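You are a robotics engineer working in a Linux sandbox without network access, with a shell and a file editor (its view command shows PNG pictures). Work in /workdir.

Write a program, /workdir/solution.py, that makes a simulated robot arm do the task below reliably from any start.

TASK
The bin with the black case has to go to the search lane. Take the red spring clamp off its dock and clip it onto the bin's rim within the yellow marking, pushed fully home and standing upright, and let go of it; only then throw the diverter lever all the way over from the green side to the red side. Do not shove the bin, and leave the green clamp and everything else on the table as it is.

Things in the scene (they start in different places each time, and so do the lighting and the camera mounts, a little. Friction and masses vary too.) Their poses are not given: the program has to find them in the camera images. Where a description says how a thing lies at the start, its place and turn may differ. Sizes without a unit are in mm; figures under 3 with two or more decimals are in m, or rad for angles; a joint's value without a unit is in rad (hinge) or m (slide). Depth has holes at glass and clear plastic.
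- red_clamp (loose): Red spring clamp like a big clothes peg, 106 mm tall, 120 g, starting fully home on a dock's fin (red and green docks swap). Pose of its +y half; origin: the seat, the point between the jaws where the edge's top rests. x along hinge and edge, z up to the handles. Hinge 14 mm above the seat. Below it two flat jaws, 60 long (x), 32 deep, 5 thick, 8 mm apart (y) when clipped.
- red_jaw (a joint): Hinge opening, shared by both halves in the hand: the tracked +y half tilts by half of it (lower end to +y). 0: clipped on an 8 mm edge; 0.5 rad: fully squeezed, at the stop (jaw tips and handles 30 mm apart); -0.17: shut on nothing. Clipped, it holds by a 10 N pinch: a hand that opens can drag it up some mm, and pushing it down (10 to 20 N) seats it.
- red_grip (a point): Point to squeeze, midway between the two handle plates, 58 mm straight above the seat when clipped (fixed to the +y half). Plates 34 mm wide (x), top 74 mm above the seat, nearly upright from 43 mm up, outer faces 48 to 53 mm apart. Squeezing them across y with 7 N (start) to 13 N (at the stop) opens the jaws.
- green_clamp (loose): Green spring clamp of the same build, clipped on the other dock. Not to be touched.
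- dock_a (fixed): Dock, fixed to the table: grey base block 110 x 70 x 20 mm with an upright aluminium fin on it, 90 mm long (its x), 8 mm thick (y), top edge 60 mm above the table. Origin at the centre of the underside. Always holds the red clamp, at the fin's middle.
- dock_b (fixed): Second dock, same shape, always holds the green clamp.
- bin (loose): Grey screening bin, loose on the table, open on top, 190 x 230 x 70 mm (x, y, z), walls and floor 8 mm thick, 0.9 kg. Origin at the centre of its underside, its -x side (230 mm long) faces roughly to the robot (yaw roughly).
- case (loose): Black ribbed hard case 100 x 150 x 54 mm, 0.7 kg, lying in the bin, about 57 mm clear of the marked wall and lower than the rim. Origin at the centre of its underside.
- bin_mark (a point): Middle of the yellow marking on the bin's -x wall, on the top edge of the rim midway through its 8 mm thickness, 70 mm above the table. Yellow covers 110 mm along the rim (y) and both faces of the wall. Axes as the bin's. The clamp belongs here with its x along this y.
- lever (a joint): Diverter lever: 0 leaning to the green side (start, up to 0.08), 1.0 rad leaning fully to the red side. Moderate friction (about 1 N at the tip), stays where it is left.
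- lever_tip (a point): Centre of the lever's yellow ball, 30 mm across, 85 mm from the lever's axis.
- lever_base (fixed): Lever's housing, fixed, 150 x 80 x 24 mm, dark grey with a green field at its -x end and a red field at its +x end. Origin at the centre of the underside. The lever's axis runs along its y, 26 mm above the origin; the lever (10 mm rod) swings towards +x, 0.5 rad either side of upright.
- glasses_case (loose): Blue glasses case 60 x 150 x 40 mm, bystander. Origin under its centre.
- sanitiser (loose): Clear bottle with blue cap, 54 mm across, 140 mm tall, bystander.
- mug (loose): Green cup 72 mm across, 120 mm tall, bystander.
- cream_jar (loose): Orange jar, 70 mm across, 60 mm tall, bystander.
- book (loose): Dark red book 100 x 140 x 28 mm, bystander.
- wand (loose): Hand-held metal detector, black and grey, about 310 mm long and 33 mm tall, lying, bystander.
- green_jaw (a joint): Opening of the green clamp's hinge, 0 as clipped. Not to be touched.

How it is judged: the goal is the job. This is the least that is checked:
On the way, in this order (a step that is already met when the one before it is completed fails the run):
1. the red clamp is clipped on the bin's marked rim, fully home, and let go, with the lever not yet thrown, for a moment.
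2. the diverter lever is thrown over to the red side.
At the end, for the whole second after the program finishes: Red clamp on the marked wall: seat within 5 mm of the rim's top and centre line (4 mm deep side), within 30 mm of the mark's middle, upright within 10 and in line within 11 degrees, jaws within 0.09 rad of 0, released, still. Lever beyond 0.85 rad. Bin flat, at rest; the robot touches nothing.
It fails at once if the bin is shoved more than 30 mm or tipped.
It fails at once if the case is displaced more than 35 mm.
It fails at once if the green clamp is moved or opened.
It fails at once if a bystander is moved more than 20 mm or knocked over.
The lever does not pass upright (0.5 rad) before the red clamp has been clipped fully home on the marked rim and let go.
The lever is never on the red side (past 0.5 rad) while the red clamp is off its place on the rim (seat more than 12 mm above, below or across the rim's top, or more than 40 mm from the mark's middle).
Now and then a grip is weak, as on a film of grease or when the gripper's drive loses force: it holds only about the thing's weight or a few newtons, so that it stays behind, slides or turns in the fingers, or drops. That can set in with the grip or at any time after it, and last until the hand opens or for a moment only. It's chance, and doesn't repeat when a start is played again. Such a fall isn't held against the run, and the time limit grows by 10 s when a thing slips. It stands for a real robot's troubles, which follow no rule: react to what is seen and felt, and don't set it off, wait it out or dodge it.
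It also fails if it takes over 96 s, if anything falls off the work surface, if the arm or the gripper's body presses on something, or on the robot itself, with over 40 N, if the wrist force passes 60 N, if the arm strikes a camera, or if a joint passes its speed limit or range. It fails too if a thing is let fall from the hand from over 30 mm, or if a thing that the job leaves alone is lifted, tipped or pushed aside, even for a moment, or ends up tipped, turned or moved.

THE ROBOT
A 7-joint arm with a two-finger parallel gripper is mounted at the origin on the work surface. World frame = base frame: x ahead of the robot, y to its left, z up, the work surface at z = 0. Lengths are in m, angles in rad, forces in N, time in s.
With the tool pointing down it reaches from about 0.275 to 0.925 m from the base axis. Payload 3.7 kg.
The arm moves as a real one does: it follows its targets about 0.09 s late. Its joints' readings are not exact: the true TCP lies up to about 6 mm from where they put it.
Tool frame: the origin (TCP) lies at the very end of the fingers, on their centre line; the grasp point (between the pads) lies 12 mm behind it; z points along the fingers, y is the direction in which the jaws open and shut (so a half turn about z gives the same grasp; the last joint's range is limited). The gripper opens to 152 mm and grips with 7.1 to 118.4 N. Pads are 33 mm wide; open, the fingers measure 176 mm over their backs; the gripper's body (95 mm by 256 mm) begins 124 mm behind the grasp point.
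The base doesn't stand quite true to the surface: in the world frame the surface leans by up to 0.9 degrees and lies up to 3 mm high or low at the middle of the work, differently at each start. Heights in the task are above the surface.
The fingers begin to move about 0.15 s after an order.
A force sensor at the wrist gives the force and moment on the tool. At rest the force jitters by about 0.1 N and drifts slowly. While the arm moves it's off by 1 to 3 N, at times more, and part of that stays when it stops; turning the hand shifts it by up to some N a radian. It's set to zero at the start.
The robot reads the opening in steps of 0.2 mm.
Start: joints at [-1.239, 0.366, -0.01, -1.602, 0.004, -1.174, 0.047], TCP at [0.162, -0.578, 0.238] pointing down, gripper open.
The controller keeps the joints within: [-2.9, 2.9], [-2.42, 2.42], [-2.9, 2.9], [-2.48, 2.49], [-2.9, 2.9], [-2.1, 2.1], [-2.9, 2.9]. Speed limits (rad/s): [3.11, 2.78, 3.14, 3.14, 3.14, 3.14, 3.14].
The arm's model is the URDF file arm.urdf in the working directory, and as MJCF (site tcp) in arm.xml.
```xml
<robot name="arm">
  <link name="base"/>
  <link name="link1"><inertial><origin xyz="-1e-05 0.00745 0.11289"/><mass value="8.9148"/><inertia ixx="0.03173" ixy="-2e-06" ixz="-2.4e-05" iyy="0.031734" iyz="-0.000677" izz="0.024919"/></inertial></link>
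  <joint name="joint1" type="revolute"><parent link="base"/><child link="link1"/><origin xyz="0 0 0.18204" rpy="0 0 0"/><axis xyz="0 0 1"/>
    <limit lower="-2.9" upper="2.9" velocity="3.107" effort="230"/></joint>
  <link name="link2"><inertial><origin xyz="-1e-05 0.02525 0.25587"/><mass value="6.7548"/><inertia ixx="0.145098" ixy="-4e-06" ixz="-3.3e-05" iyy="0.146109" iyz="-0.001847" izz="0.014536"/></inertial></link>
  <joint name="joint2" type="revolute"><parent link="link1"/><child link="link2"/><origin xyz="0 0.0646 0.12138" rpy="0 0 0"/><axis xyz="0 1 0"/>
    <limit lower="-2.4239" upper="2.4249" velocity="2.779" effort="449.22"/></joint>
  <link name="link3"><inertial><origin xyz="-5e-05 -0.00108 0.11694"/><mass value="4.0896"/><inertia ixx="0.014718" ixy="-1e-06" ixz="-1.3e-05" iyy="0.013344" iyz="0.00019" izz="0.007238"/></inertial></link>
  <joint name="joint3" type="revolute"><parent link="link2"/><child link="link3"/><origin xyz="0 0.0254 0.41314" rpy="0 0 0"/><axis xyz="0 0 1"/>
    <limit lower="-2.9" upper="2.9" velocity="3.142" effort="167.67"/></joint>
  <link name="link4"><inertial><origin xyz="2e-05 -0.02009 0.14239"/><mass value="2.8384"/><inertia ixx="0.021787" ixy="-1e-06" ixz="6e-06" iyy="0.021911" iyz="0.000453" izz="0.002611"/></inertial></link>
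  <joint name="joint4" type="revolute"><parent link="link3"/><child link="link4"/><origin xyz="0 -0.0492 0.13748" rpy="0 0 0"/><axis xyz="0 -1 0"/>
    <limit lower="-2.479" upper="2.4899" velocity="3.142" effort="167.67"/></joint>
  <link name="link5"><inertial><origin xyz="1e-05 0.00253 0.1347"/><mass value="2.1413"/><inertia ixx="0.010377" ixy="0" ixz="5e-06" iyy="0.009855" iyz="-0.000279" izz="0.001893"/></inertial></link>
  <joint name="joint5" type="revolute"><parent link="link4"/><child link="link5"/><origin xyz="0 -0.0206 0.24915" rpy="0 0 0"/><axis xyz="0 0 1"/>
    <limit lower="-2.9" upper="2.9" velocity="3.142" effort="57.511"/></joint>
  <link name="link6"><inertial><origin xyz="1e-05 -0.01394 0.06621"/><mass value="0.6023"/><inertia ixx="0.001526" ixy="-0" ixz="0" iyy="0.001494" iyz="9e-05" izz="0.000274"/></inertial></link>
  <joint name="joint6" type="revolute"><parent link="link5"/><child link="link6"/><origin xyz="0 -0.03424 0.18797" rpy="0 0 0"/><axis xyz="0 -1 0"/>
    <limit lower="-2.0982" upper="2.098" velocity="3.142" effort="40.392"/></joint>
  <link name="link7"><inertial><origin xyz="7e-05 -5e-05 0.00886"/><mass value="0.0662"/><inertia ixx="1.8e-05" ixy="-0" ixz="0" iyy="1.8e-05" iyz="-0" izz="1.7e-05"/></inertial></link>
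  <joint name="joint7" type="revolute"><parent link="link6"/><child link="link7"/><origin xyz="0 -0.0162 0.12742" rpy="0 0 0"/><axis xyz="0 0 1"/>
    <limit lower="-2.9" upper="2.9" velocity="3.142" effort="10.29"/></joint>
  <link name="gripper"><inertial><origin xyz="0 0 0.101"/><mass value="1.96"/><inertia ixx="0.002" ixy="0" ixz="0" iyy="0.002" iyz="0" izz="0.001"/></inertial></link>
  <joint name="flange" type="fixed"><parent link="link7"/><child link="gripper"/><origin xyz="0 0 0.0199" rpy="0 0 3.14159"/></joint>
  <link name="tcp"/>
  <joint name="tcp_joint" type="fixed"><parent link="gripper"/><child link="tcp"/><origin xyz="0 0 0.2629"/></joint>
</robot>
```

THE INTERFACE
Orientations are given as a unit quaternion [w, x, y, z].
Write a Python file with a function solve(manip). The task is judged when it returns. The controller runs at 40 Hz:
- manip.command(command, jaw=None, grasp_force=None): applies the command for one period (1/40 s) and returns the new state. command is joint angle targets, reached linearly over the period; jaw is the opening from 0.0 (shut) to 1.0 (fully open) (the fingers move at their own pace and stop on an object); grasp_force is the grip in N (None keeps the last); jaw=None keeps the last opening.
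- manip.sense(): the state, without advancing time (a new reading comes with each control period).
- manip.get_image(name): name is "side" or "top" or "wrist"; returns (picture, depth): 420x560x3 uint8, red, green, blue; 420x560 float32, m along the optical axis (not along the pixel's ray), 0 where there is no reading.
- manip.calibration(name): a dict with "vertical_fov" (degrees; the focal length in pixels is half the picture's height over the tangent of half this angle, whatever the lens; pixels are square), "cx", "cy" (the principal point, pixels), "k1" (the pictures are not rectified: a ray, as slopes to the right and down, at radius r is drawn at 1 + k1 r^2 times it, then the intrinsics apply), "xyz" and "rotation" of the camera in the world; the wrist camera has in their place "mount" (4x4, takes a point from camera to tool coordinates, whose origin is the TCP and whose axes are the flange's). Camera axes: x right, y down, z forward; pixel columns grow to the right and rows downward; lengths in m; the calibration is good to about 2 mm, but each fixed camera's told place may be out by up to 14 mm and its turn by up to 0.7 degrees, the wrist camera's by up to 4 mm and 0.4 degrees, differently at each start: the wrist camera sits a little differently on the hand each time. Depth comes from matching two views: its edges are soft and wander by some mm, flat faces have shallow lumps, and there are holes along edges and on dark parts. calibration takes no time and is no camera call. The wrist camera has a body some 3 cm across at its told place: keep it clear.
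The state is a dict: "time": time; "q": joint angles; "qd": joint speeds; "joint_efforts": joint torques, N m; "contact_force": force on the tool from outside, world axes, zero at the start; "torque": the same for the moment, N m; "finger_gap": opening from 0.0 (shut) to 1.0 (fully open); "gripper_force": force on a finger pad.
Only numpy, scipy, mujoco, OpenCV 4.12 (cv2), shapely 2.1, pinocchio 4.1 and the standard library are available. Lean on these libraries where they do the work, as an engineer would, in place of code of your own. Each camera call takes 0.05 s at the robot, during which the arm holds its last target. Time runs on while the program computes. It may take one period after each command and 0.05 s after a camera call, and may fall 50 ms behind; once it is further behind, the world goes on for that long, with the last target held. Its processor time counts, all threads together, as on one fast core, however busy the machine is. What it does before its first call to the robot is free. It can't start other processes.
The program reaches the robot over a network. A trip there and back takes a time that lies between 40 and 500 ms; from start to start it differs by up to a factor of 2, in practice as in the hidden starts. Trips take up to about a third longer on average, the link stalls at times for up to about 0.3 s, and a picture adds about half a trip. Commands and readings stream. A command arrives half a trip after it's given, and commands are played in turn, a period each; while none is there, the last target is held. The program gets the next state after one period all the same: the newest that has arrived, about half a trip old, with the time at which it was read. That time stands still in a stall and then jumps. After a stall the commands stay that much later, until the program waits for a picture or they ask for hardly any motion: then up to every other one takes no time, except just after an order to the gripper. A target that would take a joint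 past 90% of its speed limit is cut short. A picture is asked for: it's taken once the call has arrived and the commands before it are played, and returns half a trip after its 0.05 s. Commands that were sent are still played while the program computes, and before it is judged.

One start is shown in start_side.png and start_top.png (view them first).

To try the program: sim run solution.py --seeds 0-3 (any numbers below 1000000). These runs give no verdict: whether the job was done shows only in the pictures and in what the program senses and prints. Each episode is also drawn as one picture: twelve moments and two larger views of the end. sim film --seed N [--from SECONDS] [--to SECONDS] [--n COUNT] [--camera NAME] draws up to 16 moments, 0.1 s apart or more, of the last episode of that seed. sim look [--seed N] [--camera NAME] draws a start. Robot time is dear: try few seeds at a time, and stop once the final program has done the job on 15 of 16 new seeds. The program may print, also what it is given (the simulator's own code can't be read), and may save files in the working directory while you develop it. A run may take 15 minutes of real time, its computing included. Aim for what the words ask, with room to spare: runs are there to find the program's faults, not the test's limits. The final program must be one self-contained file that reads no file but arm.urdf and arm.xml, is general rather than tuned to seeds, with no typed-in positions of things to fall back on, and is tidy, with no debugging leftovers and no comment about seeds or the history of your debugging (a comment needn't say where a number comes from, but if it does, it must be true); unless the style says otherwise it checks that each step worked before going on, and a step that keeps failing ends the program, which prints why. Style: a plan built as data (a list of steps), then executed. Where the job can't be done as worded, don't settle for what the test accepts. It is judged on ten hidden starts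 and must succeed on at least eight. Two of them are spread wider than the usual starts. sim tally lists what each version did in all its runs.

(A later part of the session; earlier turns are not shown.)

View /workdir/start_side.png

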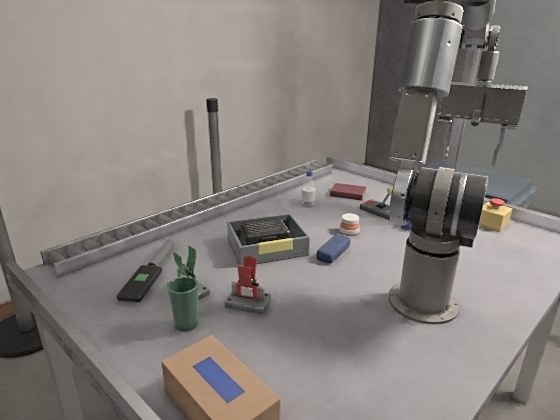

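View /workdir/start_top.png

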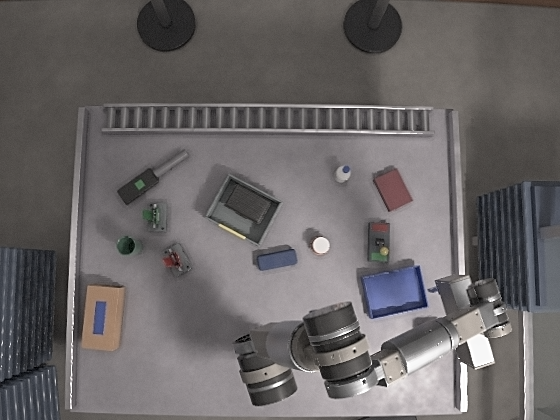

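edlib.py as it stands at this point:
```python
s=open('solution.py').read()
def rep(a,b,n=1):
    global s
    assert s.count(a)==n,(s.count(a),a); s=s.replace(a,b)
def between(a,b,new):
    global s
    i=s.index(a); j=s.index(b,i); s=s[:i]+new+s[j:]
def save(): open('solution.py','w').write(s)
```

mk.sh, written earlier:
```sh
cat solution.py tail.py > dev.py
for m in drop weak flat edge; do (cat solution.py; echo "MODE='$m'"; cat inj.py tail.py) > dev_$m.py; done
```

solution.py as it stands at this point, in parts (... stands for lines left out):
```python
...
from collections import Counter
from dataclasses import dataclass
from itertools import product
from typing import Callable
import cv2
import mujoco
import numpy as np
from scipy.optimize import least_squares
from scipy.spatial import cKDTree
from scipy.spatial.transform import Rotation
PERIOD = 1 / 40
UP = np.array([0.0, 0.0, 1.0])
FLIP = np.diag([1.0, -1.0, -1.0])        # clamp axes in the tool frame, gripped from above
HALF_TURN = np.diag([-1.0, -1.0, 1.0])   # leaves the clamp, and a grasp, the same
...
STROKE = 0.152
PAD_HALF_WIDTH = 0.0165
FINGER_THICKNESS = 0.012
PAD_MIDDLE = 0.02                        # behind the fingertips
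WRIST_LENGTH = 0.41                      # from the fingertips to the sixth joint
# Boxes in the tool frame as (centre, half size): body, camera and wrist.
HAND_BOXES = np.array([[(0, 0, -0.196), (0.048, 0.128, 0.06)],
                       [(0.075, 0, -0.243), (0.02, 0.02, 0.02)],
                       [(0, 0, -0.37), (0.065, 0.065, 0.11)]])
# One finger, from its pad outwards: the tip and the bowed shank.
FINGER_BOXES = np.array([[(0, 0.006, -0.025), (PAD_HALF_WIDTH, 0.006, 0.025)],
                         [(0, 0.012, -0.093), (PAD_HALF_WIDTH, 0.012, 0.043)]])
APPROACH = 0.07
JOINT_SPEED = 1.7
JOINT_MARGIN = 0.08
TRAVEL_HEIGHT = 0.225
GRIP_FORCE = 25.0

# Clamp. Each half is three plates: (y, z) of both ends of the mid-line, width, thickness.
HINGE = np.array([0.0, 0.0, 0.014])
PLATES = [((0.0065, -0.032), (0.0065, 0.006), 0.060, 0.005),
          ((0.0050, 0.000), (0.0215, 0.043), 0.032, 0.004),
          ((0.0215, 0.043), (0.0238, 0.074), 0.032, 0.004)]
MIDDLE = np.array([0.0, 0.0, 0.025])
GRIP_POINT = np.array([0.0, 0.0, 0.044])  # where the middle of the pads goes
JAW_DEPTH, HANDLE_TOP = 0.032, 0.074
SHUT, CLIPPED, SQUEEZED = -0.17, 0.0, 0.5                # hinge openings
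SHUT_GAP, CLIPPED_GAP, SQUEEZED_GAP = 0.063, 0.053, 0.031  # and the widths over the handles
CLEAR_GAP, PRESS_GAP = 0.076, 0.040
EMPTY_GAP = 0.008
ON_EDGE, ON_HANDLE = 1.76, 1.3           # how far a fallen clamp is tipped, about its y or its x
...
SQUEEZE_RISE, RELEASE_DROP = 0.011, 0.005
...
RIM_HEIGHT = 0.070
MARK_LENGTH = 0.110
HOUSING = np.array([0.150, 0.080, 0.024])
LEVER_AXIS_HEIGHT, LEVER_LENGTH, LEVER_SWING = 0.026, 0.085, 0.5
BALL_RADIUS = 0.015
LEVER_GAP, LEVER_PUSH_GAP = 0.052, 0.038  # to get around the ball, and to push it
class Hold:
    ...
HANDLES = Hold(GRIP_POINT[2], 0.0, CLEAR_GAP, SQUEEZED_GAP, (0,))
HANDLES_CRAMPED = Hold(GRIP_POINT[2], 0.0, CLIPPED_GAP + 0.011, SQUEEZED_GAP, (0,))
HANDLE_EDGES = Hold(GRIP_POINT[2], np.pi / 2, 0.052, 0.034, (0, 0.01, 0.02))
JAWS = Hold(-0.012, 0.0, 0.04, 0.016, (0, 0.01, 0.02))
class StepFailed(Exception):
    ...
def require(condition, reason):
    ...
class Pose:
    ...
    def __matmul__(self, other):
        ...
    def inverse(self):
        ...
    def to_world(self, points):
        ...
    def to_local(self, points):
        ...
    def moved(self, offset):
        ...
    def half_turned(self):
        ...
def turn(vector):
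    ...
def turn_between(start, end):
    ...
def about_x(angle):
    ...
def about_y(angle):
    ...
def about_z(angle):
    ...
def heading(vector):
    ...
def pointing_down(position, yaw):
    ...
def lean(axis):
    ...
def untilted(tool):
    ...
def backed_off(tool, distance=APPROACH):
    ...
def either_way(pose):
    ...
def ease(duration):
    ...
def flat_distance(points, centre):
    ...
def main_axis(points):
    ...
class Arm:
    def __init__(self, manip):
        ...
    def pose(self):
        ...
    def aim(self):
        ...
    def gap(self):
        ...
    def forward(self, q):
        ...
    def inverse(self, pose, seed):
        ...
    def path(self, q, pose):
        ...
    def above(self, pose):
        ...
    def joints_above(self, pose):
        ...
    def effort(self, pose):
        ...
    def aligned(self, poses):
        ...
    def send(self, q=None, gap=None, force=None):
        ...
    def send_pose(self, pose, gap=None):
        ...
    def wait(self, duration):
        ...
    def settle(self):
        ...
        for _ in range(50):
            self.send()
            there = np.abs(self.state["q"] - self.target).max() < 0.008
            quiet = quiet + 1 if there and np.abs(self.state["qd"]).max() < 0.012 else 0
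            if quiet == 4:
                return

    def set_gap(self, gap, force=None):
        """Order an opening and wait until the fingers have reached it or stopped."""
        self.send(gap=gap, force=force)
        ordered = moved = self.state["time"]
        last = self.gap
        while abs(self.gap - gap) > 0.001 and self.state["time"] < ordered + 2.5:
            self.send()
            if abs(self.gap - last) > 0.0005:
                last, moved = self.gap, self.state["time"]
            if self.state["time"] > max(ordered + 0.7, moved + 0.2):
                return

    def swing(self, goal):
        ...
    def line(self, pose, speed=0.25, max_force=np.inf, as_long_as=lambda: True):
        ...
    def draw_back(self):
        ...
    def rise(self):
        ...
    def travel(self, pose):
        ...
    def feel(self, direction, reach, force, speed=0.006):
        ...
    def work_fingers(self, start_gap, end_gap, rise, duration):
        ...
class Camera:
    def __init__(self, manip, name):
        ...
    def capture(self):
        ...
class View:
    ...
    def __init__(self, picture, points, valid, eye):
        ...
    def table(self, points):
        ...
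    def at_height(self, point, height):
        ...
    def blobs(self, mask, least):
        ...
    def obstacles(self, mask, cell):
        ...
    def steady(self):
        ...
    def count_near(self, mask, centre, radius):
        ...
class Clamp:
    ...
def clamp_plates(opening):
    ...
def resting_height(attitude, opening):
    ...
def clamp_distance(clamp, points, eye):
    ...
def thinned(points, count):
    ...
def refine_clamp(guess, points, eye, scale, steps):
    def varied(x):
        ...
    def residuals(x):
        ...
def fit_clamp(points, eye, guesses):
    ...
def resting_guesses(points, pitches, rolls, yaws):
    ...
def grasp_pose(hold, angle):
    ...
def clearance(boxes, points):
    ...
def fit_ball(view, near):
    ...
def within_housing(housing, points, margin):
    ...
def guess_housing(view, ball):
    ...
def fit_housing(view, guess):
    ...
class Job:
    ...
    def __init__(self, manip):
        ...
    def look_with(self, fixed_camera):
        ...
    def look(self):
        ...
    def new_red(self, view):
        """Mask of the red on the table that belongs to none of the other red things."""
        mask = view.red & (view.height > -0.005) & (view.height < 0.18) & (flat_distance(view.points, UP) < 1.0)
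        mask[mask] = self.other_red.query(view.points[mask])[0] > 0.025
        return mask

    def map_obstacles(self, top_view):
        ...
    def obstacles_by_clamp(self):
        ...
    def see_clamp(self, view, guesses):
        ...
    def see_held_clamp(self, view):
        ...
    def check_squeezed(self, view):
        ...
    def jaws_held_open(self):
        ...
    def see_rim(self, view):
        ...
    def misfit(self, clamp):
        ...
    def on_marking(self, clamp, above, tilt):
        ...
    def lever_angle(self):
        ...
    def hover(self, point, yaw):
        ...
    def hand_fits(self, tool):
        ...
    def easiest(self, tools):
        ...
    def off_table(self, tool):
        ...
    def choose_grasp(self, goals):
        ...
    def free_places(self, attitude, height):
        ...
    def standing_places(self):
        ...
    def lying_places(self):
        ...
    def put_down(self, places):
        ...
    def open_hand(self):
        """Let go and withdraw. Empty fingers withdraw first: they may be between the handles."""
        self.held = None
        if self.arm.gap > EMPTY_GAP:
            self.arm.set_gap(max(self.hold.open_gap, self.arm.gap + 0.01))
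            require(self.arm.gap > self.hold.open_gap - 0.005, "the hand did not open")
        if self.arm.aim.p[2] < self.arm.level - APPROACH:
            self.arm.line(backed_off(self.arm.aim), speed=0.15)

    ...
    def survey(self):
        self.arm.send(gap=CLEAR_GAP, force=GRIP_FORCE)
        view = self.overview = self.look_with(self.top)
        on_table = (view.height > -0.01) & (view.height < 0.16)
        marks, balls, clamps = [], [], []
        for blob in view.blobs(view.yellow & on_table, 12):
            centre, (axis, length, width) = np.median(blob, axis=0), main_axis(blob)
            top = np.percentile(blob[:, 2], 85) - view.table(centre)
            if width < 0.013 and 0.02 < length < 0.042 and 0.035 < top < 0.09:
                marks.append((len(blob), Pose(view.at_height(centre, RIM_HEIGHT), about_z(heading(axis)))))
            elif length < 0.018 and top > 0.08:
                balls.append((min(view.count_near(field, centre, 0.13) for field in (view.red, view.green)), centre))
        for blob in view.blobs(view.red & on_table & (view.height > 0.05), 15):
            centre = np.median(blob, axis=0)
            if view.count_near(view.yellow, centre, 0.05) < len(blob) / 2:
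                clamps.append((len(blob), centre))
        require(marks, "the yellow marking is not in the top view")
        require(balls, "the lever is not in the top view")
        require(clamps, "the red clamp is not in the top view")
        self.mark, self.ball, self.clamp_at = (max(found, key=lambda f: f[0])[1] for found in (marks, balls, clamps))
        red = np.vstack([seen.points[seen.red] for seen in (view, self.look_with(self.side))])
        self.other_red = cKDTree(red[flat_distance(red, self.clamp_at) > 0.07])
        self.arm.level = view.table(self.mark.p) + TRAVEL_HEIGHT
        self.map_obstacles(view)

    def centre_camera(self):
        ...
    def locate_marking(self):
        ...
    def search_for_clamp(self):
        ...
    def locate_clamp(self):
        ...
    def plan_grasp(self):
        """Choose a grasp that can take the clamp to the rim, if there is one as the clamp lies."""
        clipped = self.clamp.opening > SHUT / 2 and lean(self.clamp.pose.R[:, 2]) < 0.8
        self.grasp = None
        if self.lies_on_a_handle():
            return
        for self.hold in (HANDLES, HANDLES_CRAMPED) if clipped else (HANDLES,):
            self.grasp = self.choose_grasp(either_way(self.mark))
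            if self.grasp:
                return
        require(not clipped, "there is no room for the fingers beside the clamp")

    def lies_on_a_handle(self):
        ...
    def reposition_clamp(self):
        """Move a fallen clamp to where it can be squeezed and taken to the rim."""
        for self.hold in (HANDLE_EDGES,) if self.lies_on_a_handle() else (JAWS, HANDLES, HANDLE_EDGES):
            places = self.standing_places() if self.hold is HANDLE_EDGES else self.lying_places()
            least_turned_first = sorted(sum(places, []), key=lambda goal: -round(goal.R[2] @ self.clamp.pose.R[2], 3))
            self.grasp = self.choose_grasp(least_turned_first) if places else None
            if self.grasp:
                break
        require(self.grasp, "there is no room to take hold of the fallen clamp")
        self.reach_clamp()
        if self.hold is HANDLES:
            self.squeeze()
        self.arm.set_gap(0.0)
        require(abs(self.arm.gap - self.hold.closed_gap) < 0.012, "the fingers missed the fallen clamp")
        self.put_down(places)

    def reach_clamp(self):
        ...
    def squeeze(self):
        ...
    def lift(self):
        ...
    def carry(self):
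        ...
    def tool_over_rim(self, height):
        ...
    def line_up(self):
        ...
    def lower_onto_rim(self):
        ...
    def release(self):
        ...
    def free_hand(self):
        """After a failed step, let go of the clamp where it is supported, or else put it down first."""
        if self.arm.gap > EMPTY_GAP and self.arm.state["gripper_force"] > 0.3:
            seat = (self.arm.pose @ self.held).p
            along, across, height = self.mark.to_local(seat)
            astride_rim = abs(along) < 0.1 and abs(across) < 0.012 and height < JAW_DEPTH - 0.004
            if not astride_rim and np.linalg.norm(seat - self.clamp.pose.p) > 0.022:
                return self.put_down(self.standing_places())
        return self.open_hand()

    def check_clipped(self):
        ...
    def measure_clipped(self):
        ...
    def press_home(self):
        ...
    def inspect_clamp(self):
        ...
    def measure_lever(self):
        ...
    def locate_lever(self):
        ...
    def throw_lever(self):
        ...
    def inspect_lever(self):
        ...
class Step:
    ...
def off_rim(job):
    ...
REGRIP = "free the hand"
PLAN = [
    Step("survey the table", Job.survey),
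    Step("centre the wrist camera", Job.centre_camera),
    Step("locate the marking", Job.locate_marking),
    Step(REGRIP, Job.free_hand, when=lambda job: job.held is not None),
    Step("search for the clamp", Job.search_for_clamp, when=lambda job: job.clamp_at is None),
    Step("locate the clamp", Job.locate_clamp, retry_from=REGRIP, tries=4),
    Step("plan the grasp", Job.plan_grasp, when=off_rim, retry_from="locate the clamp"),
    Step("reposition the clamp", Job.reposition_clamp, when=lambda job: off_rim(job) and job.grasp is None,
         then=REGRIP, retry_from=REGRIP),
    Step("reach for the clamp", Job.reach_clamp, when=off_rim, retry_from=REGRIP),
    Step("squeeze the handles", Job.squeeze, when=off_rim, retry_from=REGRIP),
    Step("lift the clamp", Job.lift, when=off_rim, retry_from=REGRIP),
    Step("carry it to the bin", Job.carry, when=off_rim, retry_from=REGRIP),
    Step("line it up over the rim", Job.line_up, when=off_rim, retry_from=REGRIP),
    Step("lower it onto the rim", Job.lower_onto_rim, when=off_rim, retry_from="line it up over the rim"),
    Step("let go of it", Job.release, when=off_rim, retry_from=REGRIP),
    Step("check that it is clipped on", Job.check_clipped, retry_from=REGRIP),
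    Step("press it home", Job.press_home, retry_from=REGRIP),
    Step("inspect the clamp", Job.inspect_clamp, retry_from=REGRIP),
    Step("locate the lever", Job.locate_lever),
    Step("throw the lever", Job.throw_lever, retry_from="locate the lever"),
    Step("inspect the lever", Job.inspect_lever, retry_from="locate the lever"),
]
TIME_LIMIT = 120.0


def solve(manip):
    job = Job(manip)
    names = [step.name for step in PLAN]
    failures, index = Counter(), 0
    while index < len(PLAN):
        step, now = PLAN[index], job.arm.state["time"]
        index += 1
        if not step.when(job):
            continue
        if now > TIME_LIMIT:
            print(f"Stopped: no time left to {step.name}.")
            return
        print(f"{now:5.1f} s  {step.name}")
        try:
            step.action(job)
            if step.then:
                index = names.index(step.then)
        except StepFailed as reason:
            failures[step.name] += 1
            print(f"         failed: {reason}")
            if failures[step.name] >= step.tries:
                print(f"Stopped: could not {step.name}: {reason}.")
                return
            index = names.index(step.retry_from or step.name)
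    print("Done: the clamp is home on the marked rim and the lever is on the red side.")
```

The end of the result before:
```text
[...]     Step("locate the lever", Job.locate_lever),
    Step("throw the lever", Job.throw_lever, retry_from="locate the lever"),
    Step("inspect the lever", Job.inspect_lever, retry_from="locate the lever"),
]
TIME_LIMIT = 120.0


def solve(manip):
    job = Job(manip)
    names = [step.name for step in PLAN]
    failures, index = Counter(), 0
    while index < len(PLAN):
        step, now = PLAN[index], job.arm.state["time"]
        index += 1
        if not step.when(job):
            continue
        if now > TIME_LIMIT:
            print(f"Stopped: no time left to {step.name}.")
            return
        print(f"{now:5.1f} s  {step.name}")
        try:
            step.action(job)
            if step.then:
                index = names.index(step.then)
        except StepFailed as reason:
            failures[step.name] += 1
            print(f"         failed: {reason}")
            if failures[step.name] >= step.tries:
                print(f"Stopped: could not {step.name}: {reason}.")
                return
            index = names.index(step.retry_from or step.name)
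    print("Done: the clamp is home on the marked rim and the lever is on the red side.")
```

```bash
cd /workdir; cat > ed.py <<'E'
from edlib import *
rep("def set_gap(self, gap, force=None):","def set_gap(self, gap):")
rep("self.send(gap=gap, force=force)\n        ordered","self.send(gap=gap)\n        ordered")
rep("max(ordered + 0.7,","max(ordered + 0.9,")
rep("self.arm.set_gap(max(self.hold.open_gap, self.arm.gap + 0.01))","self.arm.set_gap(self.hold.open_gap)")
rep("red[flat_distance(red, self.clamp_at) > 0.07]","red[flat_distance(red, self.clamp_at) > 0.12]")
rep("self.other_red.query(view.points[mask])[0] > 0.025","self.other_red.query(view.points[mask], k=8)[0][:, -1] > 0.025")
rep("for self.hold in (HANDLES, HANDLES_CRAMPED) if clipped else (HANDLES,):\n","for hold in (HANDLES, HANDLES_CRAMPED) if clipped else (HANDLES,):\n            self.hold = hold\n")
rep("for self.hold in (HANDLE_EDGES,) if self.lies_on_a_handle() else (JAWS, HANDLES, HANDLE_EDGES):\n            places = self.standing_places() if self.hold is","for hold in (HANDLE_EDGES,) if self.lies_on_a_handle() else (JAWS, HANDLES, HANDLE_EDGES):\n            self.hold = hold\n            places = self.standing_places() if hold is")
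rep("TIME_LIMIT = 120.0","GIVE_UP_TIME = 120.0"); rep("now > TIME_LIMIT","now > GIVE_UP_TIME")
rep("APPROACH = 0.07\n","APPROACH = 0.07                          # straight run along the fingers, into and out of a grasp\n")
rep("# Clamp. Each half is three plates: (y, z) of both ends of the mid-line, width, thickness.","# Clamp. Each half is three plates, as depth pictures show them: (y, z) of both ends of the\n# mid-line, width, thickness.")
rep("                return self.put_down(self.standing_places())\n        return self.open_hand()","                self.put_down(self.standing_places())\n                return\n        self.open_hand()")
save()
E
python ed.py; sed -n 385,830p solution.py; cat >> inj.py <<'E'
if MODE in('behind','rim'):
    PLAN[:]=[Step(s.name,_carry,s.when,s.then,s.retry_from) if s.action is _inject else s for s in PLAN]
    _f=Job.lift if MODE=='behind' else Job.lower_onto_rim
    def _inj2(job):
        a=job.arm
        if not getattr(job,'_done',0):
            job._done=1; a.set_gap(.062)
            if MODE=='behind': a.line(a.aim.moved(.042*UP))
            a.wait(.2); a.set_gap(0); print('INJECTED',a.gap)
        _f(job)
    PLAN[:]=[Step(s.name,_inj2,s.when,s.then,s.retry_from) if s.action is _f else s for s in PLAN]
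E
sed -i 's/drop weak flat edge/drop weak flat edge behind rim/' mk.sh; sh mk.sh
```

```bash
cd /workdir; f(){ awk '/^seed/{p=1} /survey/{p=0} /lift|Stopped|failed/{p=1} p'; }; sim run dev_behind.py --seeds 10 | f; sim run dev_rim.py --seeds 11-12 | f; sim run dev_drop.py --seeds 7 | f
```

```text
            slopes = drawn / (1 + told["k1"] * (slopes ** 2).sum(2, keepdims=True))
        self.rays = np.dstack([slopes, np.ones((420, 560))])
        if "mount" in told:
            self.mount = Pose(told["mount"][:3, 3].copy(), told["mount"][:3, :3])
        else:
            self.mount = Pose(told["xyz"], Rotation.from_quat(np.roll(told["rotation"], -1)).as_matrix())

    def capture(self):
        """Picture, points in the frame the camera is mounted in, and where they are valid."""
        picture, depth = self.manip.get_image(self.name)
        return picture, self.mount.to_world(self.rays * depth[..., None]), depth > 0


class View:
    """One picture as world points, with heights above the table and colour masks."""

    def __init__(self, picture, points, valid, eye):
        self.points, self.valid, self.eye = points, valid, eye
        sample = valid[::5, ::5] & (np.abs(points[::5, ::5, 2]) < 0.035)
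        require(sample.sum() > 200, "the table is not in view")
        low, colours = points[::5, ::5][sample], picture[::5, ::5][sample]
        basis = np.c_[low[:, :2], np.ones(len(low))]
        self.plane = np.array([0, 0, np.median(low[:, 2])])
        for band in (0.015, 0.008, 0.005, 0.003):
            on_table = np.abs(basis @ self.plane - low[:, 2]) < band
            self.plane = np.linalg.lstsq(basis[on_table], low[on_table, 2], rcond=None)[0]
        self.height = points[..., 2] - self.table(points)

        grey = np.median(colours[on_table], axis=0)
        r, g, b = cv2.split(picture.astype(np.float32) * (grey.mean() / grey).astype(np.float32) + 4)
        self.red = valid & (np.maximum(g, b) < 0.70 * r) & (g - b < 0.13 * r)
        self.yellow = valid & (np.minimum(r, g) - b > 0.13 * r) & (g > 0.78 * r) & (g < 1.08 * r) & (r > 60)
        self.green = valid & (np.maximum(r, b) < 0.87 * g)

    def table(self, points):
        return points[..., :2] @ self.plane[:2] + self.plane[2]

    def at_height(self, point, height):
        return np.append(point[:2], self.table(point) + height)

    def blobs(self, mask, least):
        """The points of each connected patch of a mask."""
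        count, labels = cv2.connectedComponents(cv2.dilate(mask.astype(np.uint8), np.ones((3, 3))))
        labels, points = labels[mask], self.points[mask]
        return [points[labels == i] for i in np.flatnonzero(np.bincount(labels, minlength=count) >= least)]

    def obstacles(self, mask, cell):
        """Points that fill what stands on the table within a mask, from its top downwards."""
        mask = mask & self.valid & (self.height > 0.012) & (self.height < 0.17)
        points, height = self.points[mask], self.height[mask]
        cells = np.round(points[:, :2] / cell) @ [1, 1j]
        by_height = np.argsort(-height)
        tops = by_height[np.unique(cells[by_height], return_index=True)[1]]
        return np.vstack([points[tops][height[tops] > depth] - depth * UP for depth in np.arange(0, 0.17, 0.02)])

    def steady(self):
        """Mask without the smeared depth along silhouettes."""
        height = np.where(self.valid, self.height, np.nan).astype(np.float32)
        kernel = np.ones((3, 3))
        highest, lowest = cv2.dilate(np.nan_to_num(height, nan=-1), kernel), cv2.erode(np.nan_to_num(height, nan=1), kernel)
        return (highest - lowest < 0.015) & (cv2.blur(self.valid.astype(np.float32), (9, 9)) > 0.8)

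    def count_near(self, mask, centre, radius):
        return np.count_nonzero(flat_distance(self.points[mask], centre) < radius)


@dataclass
class Clamp:
    pose: Pose
    opening: float
    match: float = 0.0


def clamp_plates(opening):
    """Centres, axes and half sizes of the clamp's six plates."""
    tilt, plates = about_x(opening / 2), []
    for (y0, z0), (y1, z1), width, thickness in PLATES:
        centre = tilt @ (np.array([0, y0 + y1, z0 + z1]) / 2 - HINGE) + HINGE
        axes = tilt @ about_x(-np.arctan2(y1 - y0, z1 - z0))
        half_size = np.array([width, thickness, np.hypot(y1 - y0, z1 - z0)]) / 2
        plates += [(centre, axes, half_size), (HALF_TURN @ centre, HALF_TURN @ axes, half_size)]
    return map(np.array, zip(*plates))


def resting_height(attitude, opening):
    """Height of the seat when the clamp, turned by `attitude`, touches the table."""
    centres, axes, half_sizes = clamp_plates(opening)
    return np.max((np.abs(attitude[2] @ axes) * half_sizes).sum(axis=1) - centres @ attitude[2])


def clamp_distance(clamp, points, eye):
    """Distance from each point to the nearest face of the clamp that is turned to the eye."""
    centres, axes, half_sizes = clamp_plates(clamp.opening)
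    local = (clamp.pose.to_local(points) - centres[:, None]) @ axes
    facing = np.sign(np.einsum("pi,pij->pj", clamp.pose.to_local(eye) - centres, axes))
    beyond = np.maximum(np.abs(local) - half_sizes[:, None], 0) ** 2
    squared = beyond.sum(2, keepdims=True) - beyond + (local - (facing * half_sizes)[:, None]) ** 2
    return np.sqrt(squared.min(axis=(0, 2)) + 1e-8)


def thinned(points, count):
    return points[np.linspace(0, len(points) - 1, min(count, len(points))).astype(int)]


def refine_clamp(guess, points, eye, scale, steps):
    def varied(x):
        return Clamp(Pose(guess.pose.p + x[:3], turn(x[3:6]) @ guess.pose.R), guess.opening + x[6])

    def residuals(x):
        return np.append(clamp_distance(varied(x), points, eye), 0.01 * x[6])

    clamp = varied(least_squares(residuals, np.zeros(7), loss="cauchy", f_scale=scale, max_nfev=steps,
                                 x_scale=[1, 1, 1, 20, 20, 20, 20], xtol=1e-4, ftol=1e-3).x)
    clamp.match = np.mean(np.exp(-(clamp_distance(clamp, points, eye) / 0.002) ** 2))
    return clamp


def fit_clamp(points, eye, guesses):
    """Fit the clamp's shape to red points, starting from each guess; None if it does not fit."""
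    if len(points) < 250:
        return None
    rough = [refine_clamp(guess, thinned(points, 150), eye, 0.003, 10) for guess in guesses]
    rough.sort(key=lambda clamp: -clamp.match)
    fine = [refine_clamp(clamp, thinned(points, 500), eye, 0.001, 15) for clamp in rough[:2]]
    best = max(fine, key=lambda clamp: clamp.match)
    return best if best.match > 0.55 else None


def resting_guesses(points, pitches, rolls, yaws):
    """Clamps centred on `points`, tipped about y by `pitches` or about x by `rolls`."""
    low, high = np.percentile(points, [2, 98], axis=0)
    tips = [about_y(pitch) for pitch in pitches] + [about_x(roll) for roll in rolls]
    turns = [about_z(yaw) @ tip for tip in tips for yaw in yaws]
    middle = (low + high) / 2
    return [Clamp(Pose(middle - R @ (MIDDLE + 0.015 * R[2, 2] * UP), R), SHUT / 2) for R in turns]


def grasp_pose(hold, angle):
    """Tool pose in the clamp's frame, tipped by `angle` about the line the fingers close along."""
    return Pose(hold.height * UP, about_z(hold.turn) @ about_y(angle)) @ Pose(-PAD_MIDDLE * UP, FLIP)


def clearance(boxes, points):
    """Distance from boxes to points, a few stray points aside."""
    outside = np.maximum(np.abs(points - boxes[:, :1]) - boxes[:, 1:], 0)
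    distances = np.sqrt(np.append((outside ** 2).sum(axis=2).min(axis=0), np.ones(4)))
    return np.partition(distances, 3)[3]


def fit_ball(view, near):
    points = view.points[view.yellow & (view.height > 0.08)]
    points = points[flat_distance(points, near) < 0.06]
    require(len(points) > 100, "the lever's ball is not in view")
    start = np.median(points, axis=0) - 0.7 * BALL_RADIUS * UP
    return least_squares(lambda centre: np.linalg.norm(points - centre, axis=1) - BALL_RADIUS,
                         start, loss="cauchy", f_scale=0.001).x


def within_housing(housing, points, margin):
    return np.all(np.abs(housing.to_local(points)[:, :2]) < HOUSING[:2] / 2 + margin, axis=1)


def guess_housing(view, ball):
    """Rough pose of the lever's housing, given the ball on its green side."""
    nearby = view.valid & (flat_distance(view.points, ball) < 0.14) & (view.height < 0.03)
    points, height, is_red = view.points[nearby][::3], view.height[nearby][::3], view.red[nearby][::3]
    weight = (np.abs(height - HOUSING[2]) < 0.003) * (1.0 + is_red) - 3.0 * (height < 0.008)
    to_axis = Pose(np.array([LEVER_LENGTH * np.sin(LEVER_SWING - 0.04), 0, 0]), np.eye(3))
    guesses = [Pose(ball, about_z(yaw)) @ to_axis for yaw in np.radians(np.arange(0, 360, 3))]
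    housing = max(guesses, key=lambda guess: weight[within_housing(guess, points, 0)].sum())
    require(np.sum(is_red & within_housing(housing, points, 0)) > 30, "the lever's red field is not in view")
    return housing


def fit_housing(view, guess):
    """Fit a rectangle to the top of the housing, the largest flat patch near the guess."""
    flat = view.valid & (np.abs(view.height - HOUSING[2]) < 0.0025)
    flat[flat] = within_housing(guess, view.points[flat], 0.01)
    patches = view.blobs(cv2.erode(flat.astype(np.uint8), np.ones((3, 3))) > 0, 500)
    require(patches, "the lever's housing is not in view")
    centre, size, degrees = cv2.minAreaRect(guess.to_local(max(patches, key=len))[:, :2].astype(np.float32))
    require(np.allclose(sorted(size)[::-1], HOUSING[:2], atol=0.02), "the lever's housing has the wrong size")
    housing = guess @ Pose(np.append(centre, 0), about_z(np.radians((degrees + 45) % 90 - 45)))
    return Pose(view.at_height(housing.p, 0), housing.R)


# ---------------------------------------------------------------- the job

class Job:
    """The robot, what is known about the scene, and the steps that PLAN is made of."""

    def __init__(self, manip):
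        self.arm = Arm(manip)
        self.top, self.side, self.wrist = (Camera(manip, name) for name in ("top", "side", "wrist"))
        self.overview = None    # first top view of the table
        self.other_red = None   # points on the red things that are not the clamp
        self.obstacles = None   # points on everything but the clamp
        self.mark = None        # pose of a clamp that is fully home in the middle of the marking
        self.clamp_at = None    # rough place of the red clamp; None when it is lost
        self.clamp = None       # the clamp as last measured out of the hand
        self.close_up = None    # the wrist view that it was located in
        self.held = None        # the clamp's pose in the tool frame; None with an empty hand
        self.hold = HANDLES     # the way the clamp is taken
        self.grasp = None       # the planned tool pose in the clamp's frame
        self.on_rim = False
        self.ball = None
        self.housing = None

    # ---- looking

    def look_with(self, fixed_camera):
        return View(*fixed_camera.capture(), fixed_camera.mount.p)

    def look(self):
        """Wrist view, with the fingers and what they mirror left out."""
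        picture, points, valid = self.wrist.capture()
        self.arm.send()
        x, y, z = np.moveaxis(points, 2, 0)
        outside_pads = np.abs(y) - self.arm.gap / 2
        fingers = (outside_pads > -0.001) & (outside_pads < 0.03) & (np.abs(x) < 0.025) & (z < 0.003)
        tool = self.arm.pose
        return View(picture, tool.to_world(points), valid & ~fingers & (z > -0.1), tool.to_world(self.wrist.mount.p))

    def new_red(self, view):
        """Mask of the red on the table that belongs to none of the other red things."""
        mask = view.red & (view.height > -0.005) & (view.height < 0.18) & (flat_distance(view.points, UP) < 1.0)
        mask[mask] = self.other_red.query(view.points[mask], k=8)[0][:, -1] > 0.025
        return mask

    def map_obstacles(self, top_view):
        clamp = top_view.red & (flat_distance(top_view.points, self.clamp_at) < 0.08)
        self.obstacles = top_view.obstacles(cv2.dilate(clamp.astype(np.uint8), np.ones((7, 7))) == 0, cell=0.01)

    def obstacles_by_clamp(self):
        """What the close-up shows around the clamp."""
        view = self.close_up
        mask = view.steady() & ~view.red & (flat_distance(view.points, self.clamp_at) < 0.17)
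        own = np.linalg.norm(view.points - self.clamp_at, axis=2) < 0.08
        own[own] = clamp_distance(self.clamp, view.points[own], view.eye) < 0.008
        return view.obstacles(mask & ~own, cell=0.003)

    def see_clamp(self, view, guesses):
        points = view.points[view.red]
        points = points[np.linalg.norm(points - guesses[0].pose.to_world(MIDDLE), axis=1) < 0.085]
        return fit_clamp(points, view.eye, guesses)

    def see_held_clamp(self, view):
        """Measure how the clamp sits between the fingers, allowing for its having slid or turned."""
        require(self.arm.gap > EMPTY_GAP, "the clamp has left the hand")
        tool, pivot = self.arm.pose, Pose(-PAD_MIDDLE * UP, np.eye(3))
        slips = [Pose(slide * UP, np.eye(3)) for slide in (0, -0.008, 0.01, 0.025)]
        slips += [pivot @ Pose(np.zeros(3), about_y(angle)) @ pivot.inverse() for angle in (-0.9, -0.4, 0.4, 0.9)]
        opening = np.interp(self.arm.gap, [SQUEEZED_GAP, CLIPPED_GAP, SHUT_GAP], [SQUEEZED, CLIPPED, SHUT])
        if abs(self.held.R[1, 0]) > 0.7 or self.held.to_local(pivot.p)[2] < 0:
            opening = SHUT    # not held across the handles
        clamp = self.see_clamp(view, [Clamp(tool @ slip @ self.held, opening) for slip in slips])
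        require(clamp, "the clamp is not seen in the hand")
        self.held = tool.inverse() @ clamp.pose

    def check_squeezed(self, view):
        self.see_held_clamp(view)
        require(np.linalg.norm(self.held.to_world(GRIP_POINT) + PAD_MIDDLE * UP) < 0.035,
                "the clamp is not between the pads")
        require(self.jaws_held_open(), "the clamp's jaws are not held open")

    def jaws_held_open(self):
        return 0.018 < self.arm.gap < SQUEEZED_GAP + 0.005

    def see_rim(self, view):
        """Correct the marking's height, direction and place across the rim. False if the rim is hidden."""
        points = view.points[view.valid & ~view.red & (np.abs(view.height - RIM_HEIGHT) < 0.004)]
        local = self.mark.to_local(points)
        local = local[(np.abs(local[:, 0]) < 0.1) & (np.abs(local[:, 1]) < 0.012)]
        if len(local) < 150 or np.ptp(local[:, 0]) < 0.05:
            return False
        offset, slope = least_squares(lambda line: np.append(line[0] + line[1] * local[:, 0] - local[:, 1], 0.5 * line[1]),
                                      [0, 0], loss="soft_l1", f_scale=0.004).x
        centre = self.mark.to_world(np.array([0, offset, 0]))
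        self.mark = Pose(view.at_height(centre, RIM_HEIGHT), self.mark.R @ about_z(slope))
        return True

    def misfit(self, clamp):
        """The clamp's offset (along, across, above) from the marking, its lean and its skew."""
        skew = np.arcsin(abs(clamp.pose.R[:, 0] @ self.mark.R[:, 1]))
        return *self.mark.to_local(clamp.pose.p), lean(clamp.pose.R[:, 2]), skew

    def on_marking(self, clamp, above, tilt):
        along, across, height, leaning, skew = self.misfit(clamp)
        return abs(along) < 0.02 and abs(across) < 0.004 and -0.004 < height < above and max(leaning, skew) < tilt

    def lever_angle(self):
        x, _, z = self.housing.to_local(self.ball)
        return LEVER_SWING + np.arctan2(x, z - LEVER_AXIS_HEIGHT)

    # ---- moving

    def hover(self, point, yaw):
        """Hold the wrist camera over a point, with the fingers wide open and out of the way."""
        pose = pointing_down(np.append(point[:2], self.arm.level), yaw)
        ways = [way.moved(-0.03 * way.R[:, 0]) for way in either_way(pose)]
        self.arm.rise()
        self.arm.send(gap=STROKE)
        self.arm.travel(min(ways, key=self.arm.effort))
        self.arm.set_gap(STROKE)

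    def hand_fits(self, tool):
        """Whether the hand's body is clear of the table, the things on it and the arm's base."""
        lowest = np.min(tool.to_world(HAND_BOXES[:, 0])[:, 2] - HAND_BOXES[:, 1] @ np.abs(tool.R[2]))
        near = self.obstacles[self.obstacles[:, 2] > lowest - 0.02]
        return (lowest > self.overview.table(tool.p) + 0.025 and clearance(HAND_BOXES, tool.to_local(near)) > 0.018
                and np.linalg.norm(tool.to_world(-WRIST_LENGTH * UP)[:2]) > 0.26)

    def easiest(self, tools):
        """The tool pose that fits and takes the least motion; None if none does."""
        efforts = [self.arm.effort(tool) if self.hand_fits(tool) else np.inf for tool in tools]
        return tools[np.argmin(efforts)] if np.isfinite(min(efforts, default=np.inf)) else None

    def off_table(self, tool):
        """The tool pose raised until the open fingertips are clear of the table."""
        corner = np.abs(tool.R[2, :2]) @ [PAD_HALF_WIDTH, self.hold.open_gap / 2 + FINGER_THICKNESS]
        short = self.close_up.table(tool.p) + 0.006 - (tool.p[2] - corner)
        return tool.moved(max(0, short) * UP)

    def choose_grasp(self, goals):
        """A roomy, little tilted grasp (tool in the clamp's frame) that also fits at one of `goals`."""
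        hold, nearby, options = self.hold, self.obstacles_by_clamp(), []
        for angle, higher in product(np.radians(np.arange(-130, 131, 10)), hold.raises):
            tool = self.off_table(self.clamp.pose @ grasp_pose(hold, angle)).moved(higher * UP)
            tilt_here = lean(-tool.R[:, 2])
            if tilt_here > 1.0:
                continue
            local = tool.to_local(nearby)
            local[:, 1] = np.abs(local[:, 1]) - hold.open_gap / 2
            room = clearance(FINGER_BOXES, local)
            tilt_there = lean(-(goals[0] @ grasp_pose(hold, angle)).R[:, 2])
            if room > 0.004 and tilt_there < 1.5:
                cost = max(tilt_here / 0.8, tilt_there / 1.1) + 100 * max(0, 0.012 - room) + 10 * higher
                options.append((cost, tool))
        for _, tool in sorted(options, key=lambda option: option[0]):
            for way in sorted(either_way(tool), key=lambda way: self.arm.effort(backed_off(way))):
                grasp = self.clamp.pose.inverse() @ way
                if (self.easiest([way]) and self.easiest([backed_off(way)])
                        and any(self.easiest([goal @ grasp]) for goal in goals)):
                    return grasp
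        return None

    def free_places(self, attitude, height):
        """Clamp poses on bare table: for each of the roomiest places, a list of ways to face."""
        grid = np.array([(r * np.cos(a), r * np.sin(a), 0)
                         for r in np.arange(0.37, 0.68, 0.03) for a in np.arange(-1.2, 1.21, 0.06)])
        room = cKDTree(self.obstacles[:, :2]).query(grid[:, :2], k=4)[0][:, -1]
        table = self.overview.points[self.overview.valid & (np.abs(self.overview.height) < 0.01)]
        on_table = cKDTree(table[::4, :2]).query(grid[:, :2])[0] < 0.02
        score = on_table * np.minimum(room, 0.13) - 0.05 * flat_distance(grid, self.arm.aim.p)
        places = []
        for _ in range(3):
            best = self.overview.at_height(grid[np.argmax(score)], height)
            places.append([Pose(best, about_z(yaw) @ attitude) for yaw in np.arange(12) * np.pi / 6])
            score[flat_distance(grid, best) < 0.1] = -1
        return places

    def standing_places(self):
        return self.free_places(np.eye(3), JAW_DEPTH)

    def lying_places(self):
        """Places for the clamp on its edge where the hand can then take it to the rim."""
        attitude = about_y(ON_EDGE)
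        grasp = grasp_pose(HANDLES, -1.0)
        places = [[turned for way in ways if self.easiest(either_way(backed_off(way @ grasp))) for turned in either_way(way)]
                  for ways in self.free_places(attitude, resting_height(attitude, SHUT))]
        return [ways for ways in places if ways]

    def put_down(self, places):
        """Set the held clamp down at the first of `places` that the hand can get to, and let go."""
        options = (self.easiest([way @ self.held.inverse() for way in ways]) for ways in places)
        tool = next(filter(None, options), None)
        require(tool, "there is no room to put the clamp down")
        place, self.clamp_at = tool @ self.held, None
        self.arm.travel(tool.moved(0.025 * UP))
        if self.arm.gap > EMPTY_GAP:
            view = self.look()
            self.see_held_clamp(view)
            tilt = turn(np.cross(UP, np.append(-view.plane[:2], 1)))
            place = Pose(view.at_height(place.p, place.p[2] - self.overview.table(place.p)), tilt @ place.R)
            self.arm.line((place @ self.held.inverse()).moved(0.007 * UP), speed=0.06, max_force=10)
            self.arm.feel(-UP, 0.013, force=2.5, speed=0.008)
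            self.arm.work_fingers(self.arm.gap, max(self.arm.gap, self.hold.open_gap - 0.01), 0, 0.7)
            self.clamp_at = place.to_world(MIDDLE)
        self.open_hand()

    def open_hand(self):
        """Let go and withdraw. Empty fingers withdraw first: they may be between the handles."""
        self.held = None
        if self.arm.gap > EMPTY_GAP:
            self.arm.set_gap(self.hold.open_gap)
            require(self.arm.gap > self.hold.open_gap - 0.005, "the hand did not open")
        if self.arm.aim.p[2] < self.arm.level - APPROACH:
            self.arm.line(backed_off(self.arm.aim), speed=0.15)

    # ---- steps: finding things

    def survey(self):
        self.arm.send(gap=CLEAR_GAP, force=GRIP_FORCE)
        view = self.overview = self.look_with(self.top)
        on_table = (view.height > -0.01) & (view.height < 0.16)
        marks, balls, clamps = [], [], []
        for blob in view.blobs(view.yellow & on_table, 12):
            centre, (axis, length, width) = np.median(blob, axis=0), main_axis(blob)
            top = np.percentile(blob[:, 2], 85) - view.table(centre)
            if width < 0.013 and 0.02 < length < 0.042 and 0.035 < top < 0.09:
                marks.append((len(blob), Pose(view.at_height(centre, RIM_HEIGHT), about_z(heading(axis)))))
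            elif length < 0.018 and top > 0.08:
                balls.append((min(view.count_near(field, centre, 0.13) for field in (view.red, view.green)), centre))
        for blob in view.blobs(view.red & on_table & (view.height > 0.05), 15):
            centre = np.median(blob, axis=0)
            if view.count_near(view.yellow, centre, 0.05) < len(blob) / 2:
                clamps.append((len(blob), centre))
        require(marks, "the yellow marking is not in the top view")
        require(balls, "the lever is not in the top view")
        require(clamps, "the red clamp is not in the top view")
        self.mark, self.ball, self.clamp_at = (max(found, key=lambda f: f[0])[1] for found in (marks, balls, clamps))
        red = np.vstack([seen.points[seen.red] for seen in (view, self.look_with(self.side))])
        self.other_red = cKDTree(red[flat_distance(red, self.clamp_at) > 0.12])
        self.arm.level = view.table(self.mark.p) + TRAVEL_HEIGHT
        self.map_obstacles(view)

    def centre_camera(self):
        """Correct the wrist camera's told place: the two pads lie evenly about the tool's axis."""
        self.arm.set_gap(CLEAR_GAP)
        _, points, valid = self.wrist.capture()
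        x, y, z = points[valid].T
        y = y[(np.abs(x) < 0.01) & (np.abs(z + 0.027) < 0.01) & (np.abs(np.abs(y) - CLEAR_GAP / 2) < 0.01)]
        require(min(np.sum(y > 0), np.sum(y < 0)) > 30, "the finger pads are not in view")
        self.wrist.mount.p[1] -= (np.median(y[y > 0]) + np.median(y[y < 0])) / 2

    def locate_marking(self):
        self.hover(self.mark.p, heading(self.mark.R[:, 0]))
        view = self.look()
        points = view.points[view.yellow & (np.abs(view.height - RIM_HEIGHT) < 0.005)]
        points = points[flat_distance(points, self.mark.p) < MARK_LENGTH]
        require(len(points) > 200, "the marking is not in the wrist view")
        axis = main_axis(points)[0]
        centre = points.mean(axis=0)
        ends = np.percentile((points - centre) @ axis, [1, 99])
        self.mark = Pose(view.at_height(centre + ends.mean() * axis, RIM_HEIGHT), about_z(heading(axis)))
        require(abs(np.ptp(ends) - MARK_LENGTH) < 0.015, "the marking is only partly in view")
```

```text
seed 10: ran (55.43 s, 0.87 s of it while the program computed)
  peaks (forces smoothed over 0.04 s; joint_speed as a share of its limit): {'wrist_N': 16.23, 'joint_speed': 0.54}
  printed:
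    d/r_88446.pk
     10.8 s  lift the clamp
    INJECTED 0.022019464847848898
             failed: the clamp is not between the pads
     14.1 s  free the hand
     20.4 s  locate the clamp
     22.4 s  plan the grasp
     22.4 s  reach for the clamp
     26.0 s  squeeze the handles
     28.2 s  lift the clamp
     29.4 s  carry it to the bin
     32.1 s  line it up over the rim
     33.2 s  lower it onto the rim
     35.3 s  let go of it
     37.4 s  check that it is clipped on
     38.4 s  press it home
     42.2 s  inspect the clamp
             seat 0.3 mm along, 0.6 across, -0.2 above the mark; lean 0.9, skew 0.0 degrees
     42.5 s  locate the lever
     44.4 s  throw the lever
     52.1 s  inspect the lever
             lever at 1.01 rad
    Done: the clamp is home on the marked rim and the lever is on the red side.
seed 10 drawn, picture: /workdir/pics/film_26_10.png
1 run
seed 11: ran (40.59 s, 0.43 s of it while the program computed)
  peaks (forces smoothed over 0.04 s; joint_speed as a share of its limit): {'wrist_N': 48.58, 'joint_speed': 0.54}
  printed:
    d/r_47833.pk
     11.1 s  lift the clamp
     12.2 s  carry it to the bin
     14.6 s  line it up over the rim
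     15.9 s  lower it onto the rim
    INJECTED 0.03154139559286464
     19.6 s  let go of it
     21.8 s  check that it is clipped on
     22.7 s  press it home
     26.9 s  inspect the clamp
             seat 5.2 mm along, -0.5 across, -0.1 above the mark; lean 0.6, skew 0.2 degrees
     27.2 s  locate the lever
     29.5 s  throw the lever
     37.2 s  inspect the lever
             lever at 1.00 rad
    Done: the clamp is home on the marked rim and the lever is on the red side.
seed 12: ran (32.27 s, 2.74 s of it while the program computed)
  peaks (forces smoothed over 0.04 s; joint_speed as a share of its limit): {'wrist_N': 49.79, 'joint_speed': 0.55}
  printed:
    d/r_3956.pk
     10.8 s  lift the clamp
     11.9 s  carry it to the bin
     14.2 s  line it up over the rim
     15.4 s  lower it onto the rim
    INJECTED 0.031739769150052465
     21.1 s  let go of it
     23.2 s  check that it is clipped on
             failed: the clamp is not on the marked rim
     24.1 s  locate the clamp
     26.5 s  plan the grasp
     26.5 s  reposition the clamp
             failed: there is no room to take hold of the fallen clamp
     26.5 s  locate the clamp
     28.4 s  plan the grasp
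     28.4 s  reposition the clamp
             failed: there is no room to take hold of the fallen clamp
     28.4 s  locate the clamp
     30.1 s  plan the grasp
     30.1 s  reposition the clamp
             failed: there is no room to take hold of the fallen clamp
    Stopped: could not reposition the clamp: there is no room to take hold of the fallen clamp.
seed 11 drawn, picture: /workdir/pics/film_28_11.png
seed 12 drawn, picture: /workdir/pics/film_28_12.png
2 run
seed 7: stopped at 96.01 s: out of time (96.01 s, 2.24 s of it while the program computed)
  peaks (forces smoothed over 0.04 s; joint_speed as a share of its limit): {'wrist_N': 22.04, 'joint_speed': 0.55}
  printed:
    d/r_8173.pk
     11.1 s  lift the clamp
     12.4 s  carry it to the bin
             failed: the clamp has left the hand
     17.8 s  free the hand
     18.7 s  search for the clamp
     20.1 s  locate the clamp
     22.9 s  plan the grasp
     22.9 s  reposition the clamp
     39.9 s  locate the clamp
     42.9 s  plan the grasp
     42.9 s  reach for the clamp
     50.9 s  squeeze the handles
     53.0 s  lift the clamp
     54.1 s  carry it to the bin
     59.3 s  line it up over the rim
     60.5 s  lower it onto the rim
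     62.6 s  let go of it
     64.7 s  check that it is clipped on
     69.0 s  press it home
             failed: the fingertips missed the handles
     75.4 s  locate the clamp
     78.1 s  check that it is clipped on
     81.7 s  press it home
     85.8 s  inspect the clamp
             seat -1.6 mm along, 0.1 across, 0.0 above the mark; lean 1.5, skew 0.6 degrees
     86.0 s  locate the lever
     88.1 s  throw the lever
     95.3 s  inspect the lever
seed 7 drawn, picture: /workdir/pics/film_29_7.png
1 run
```

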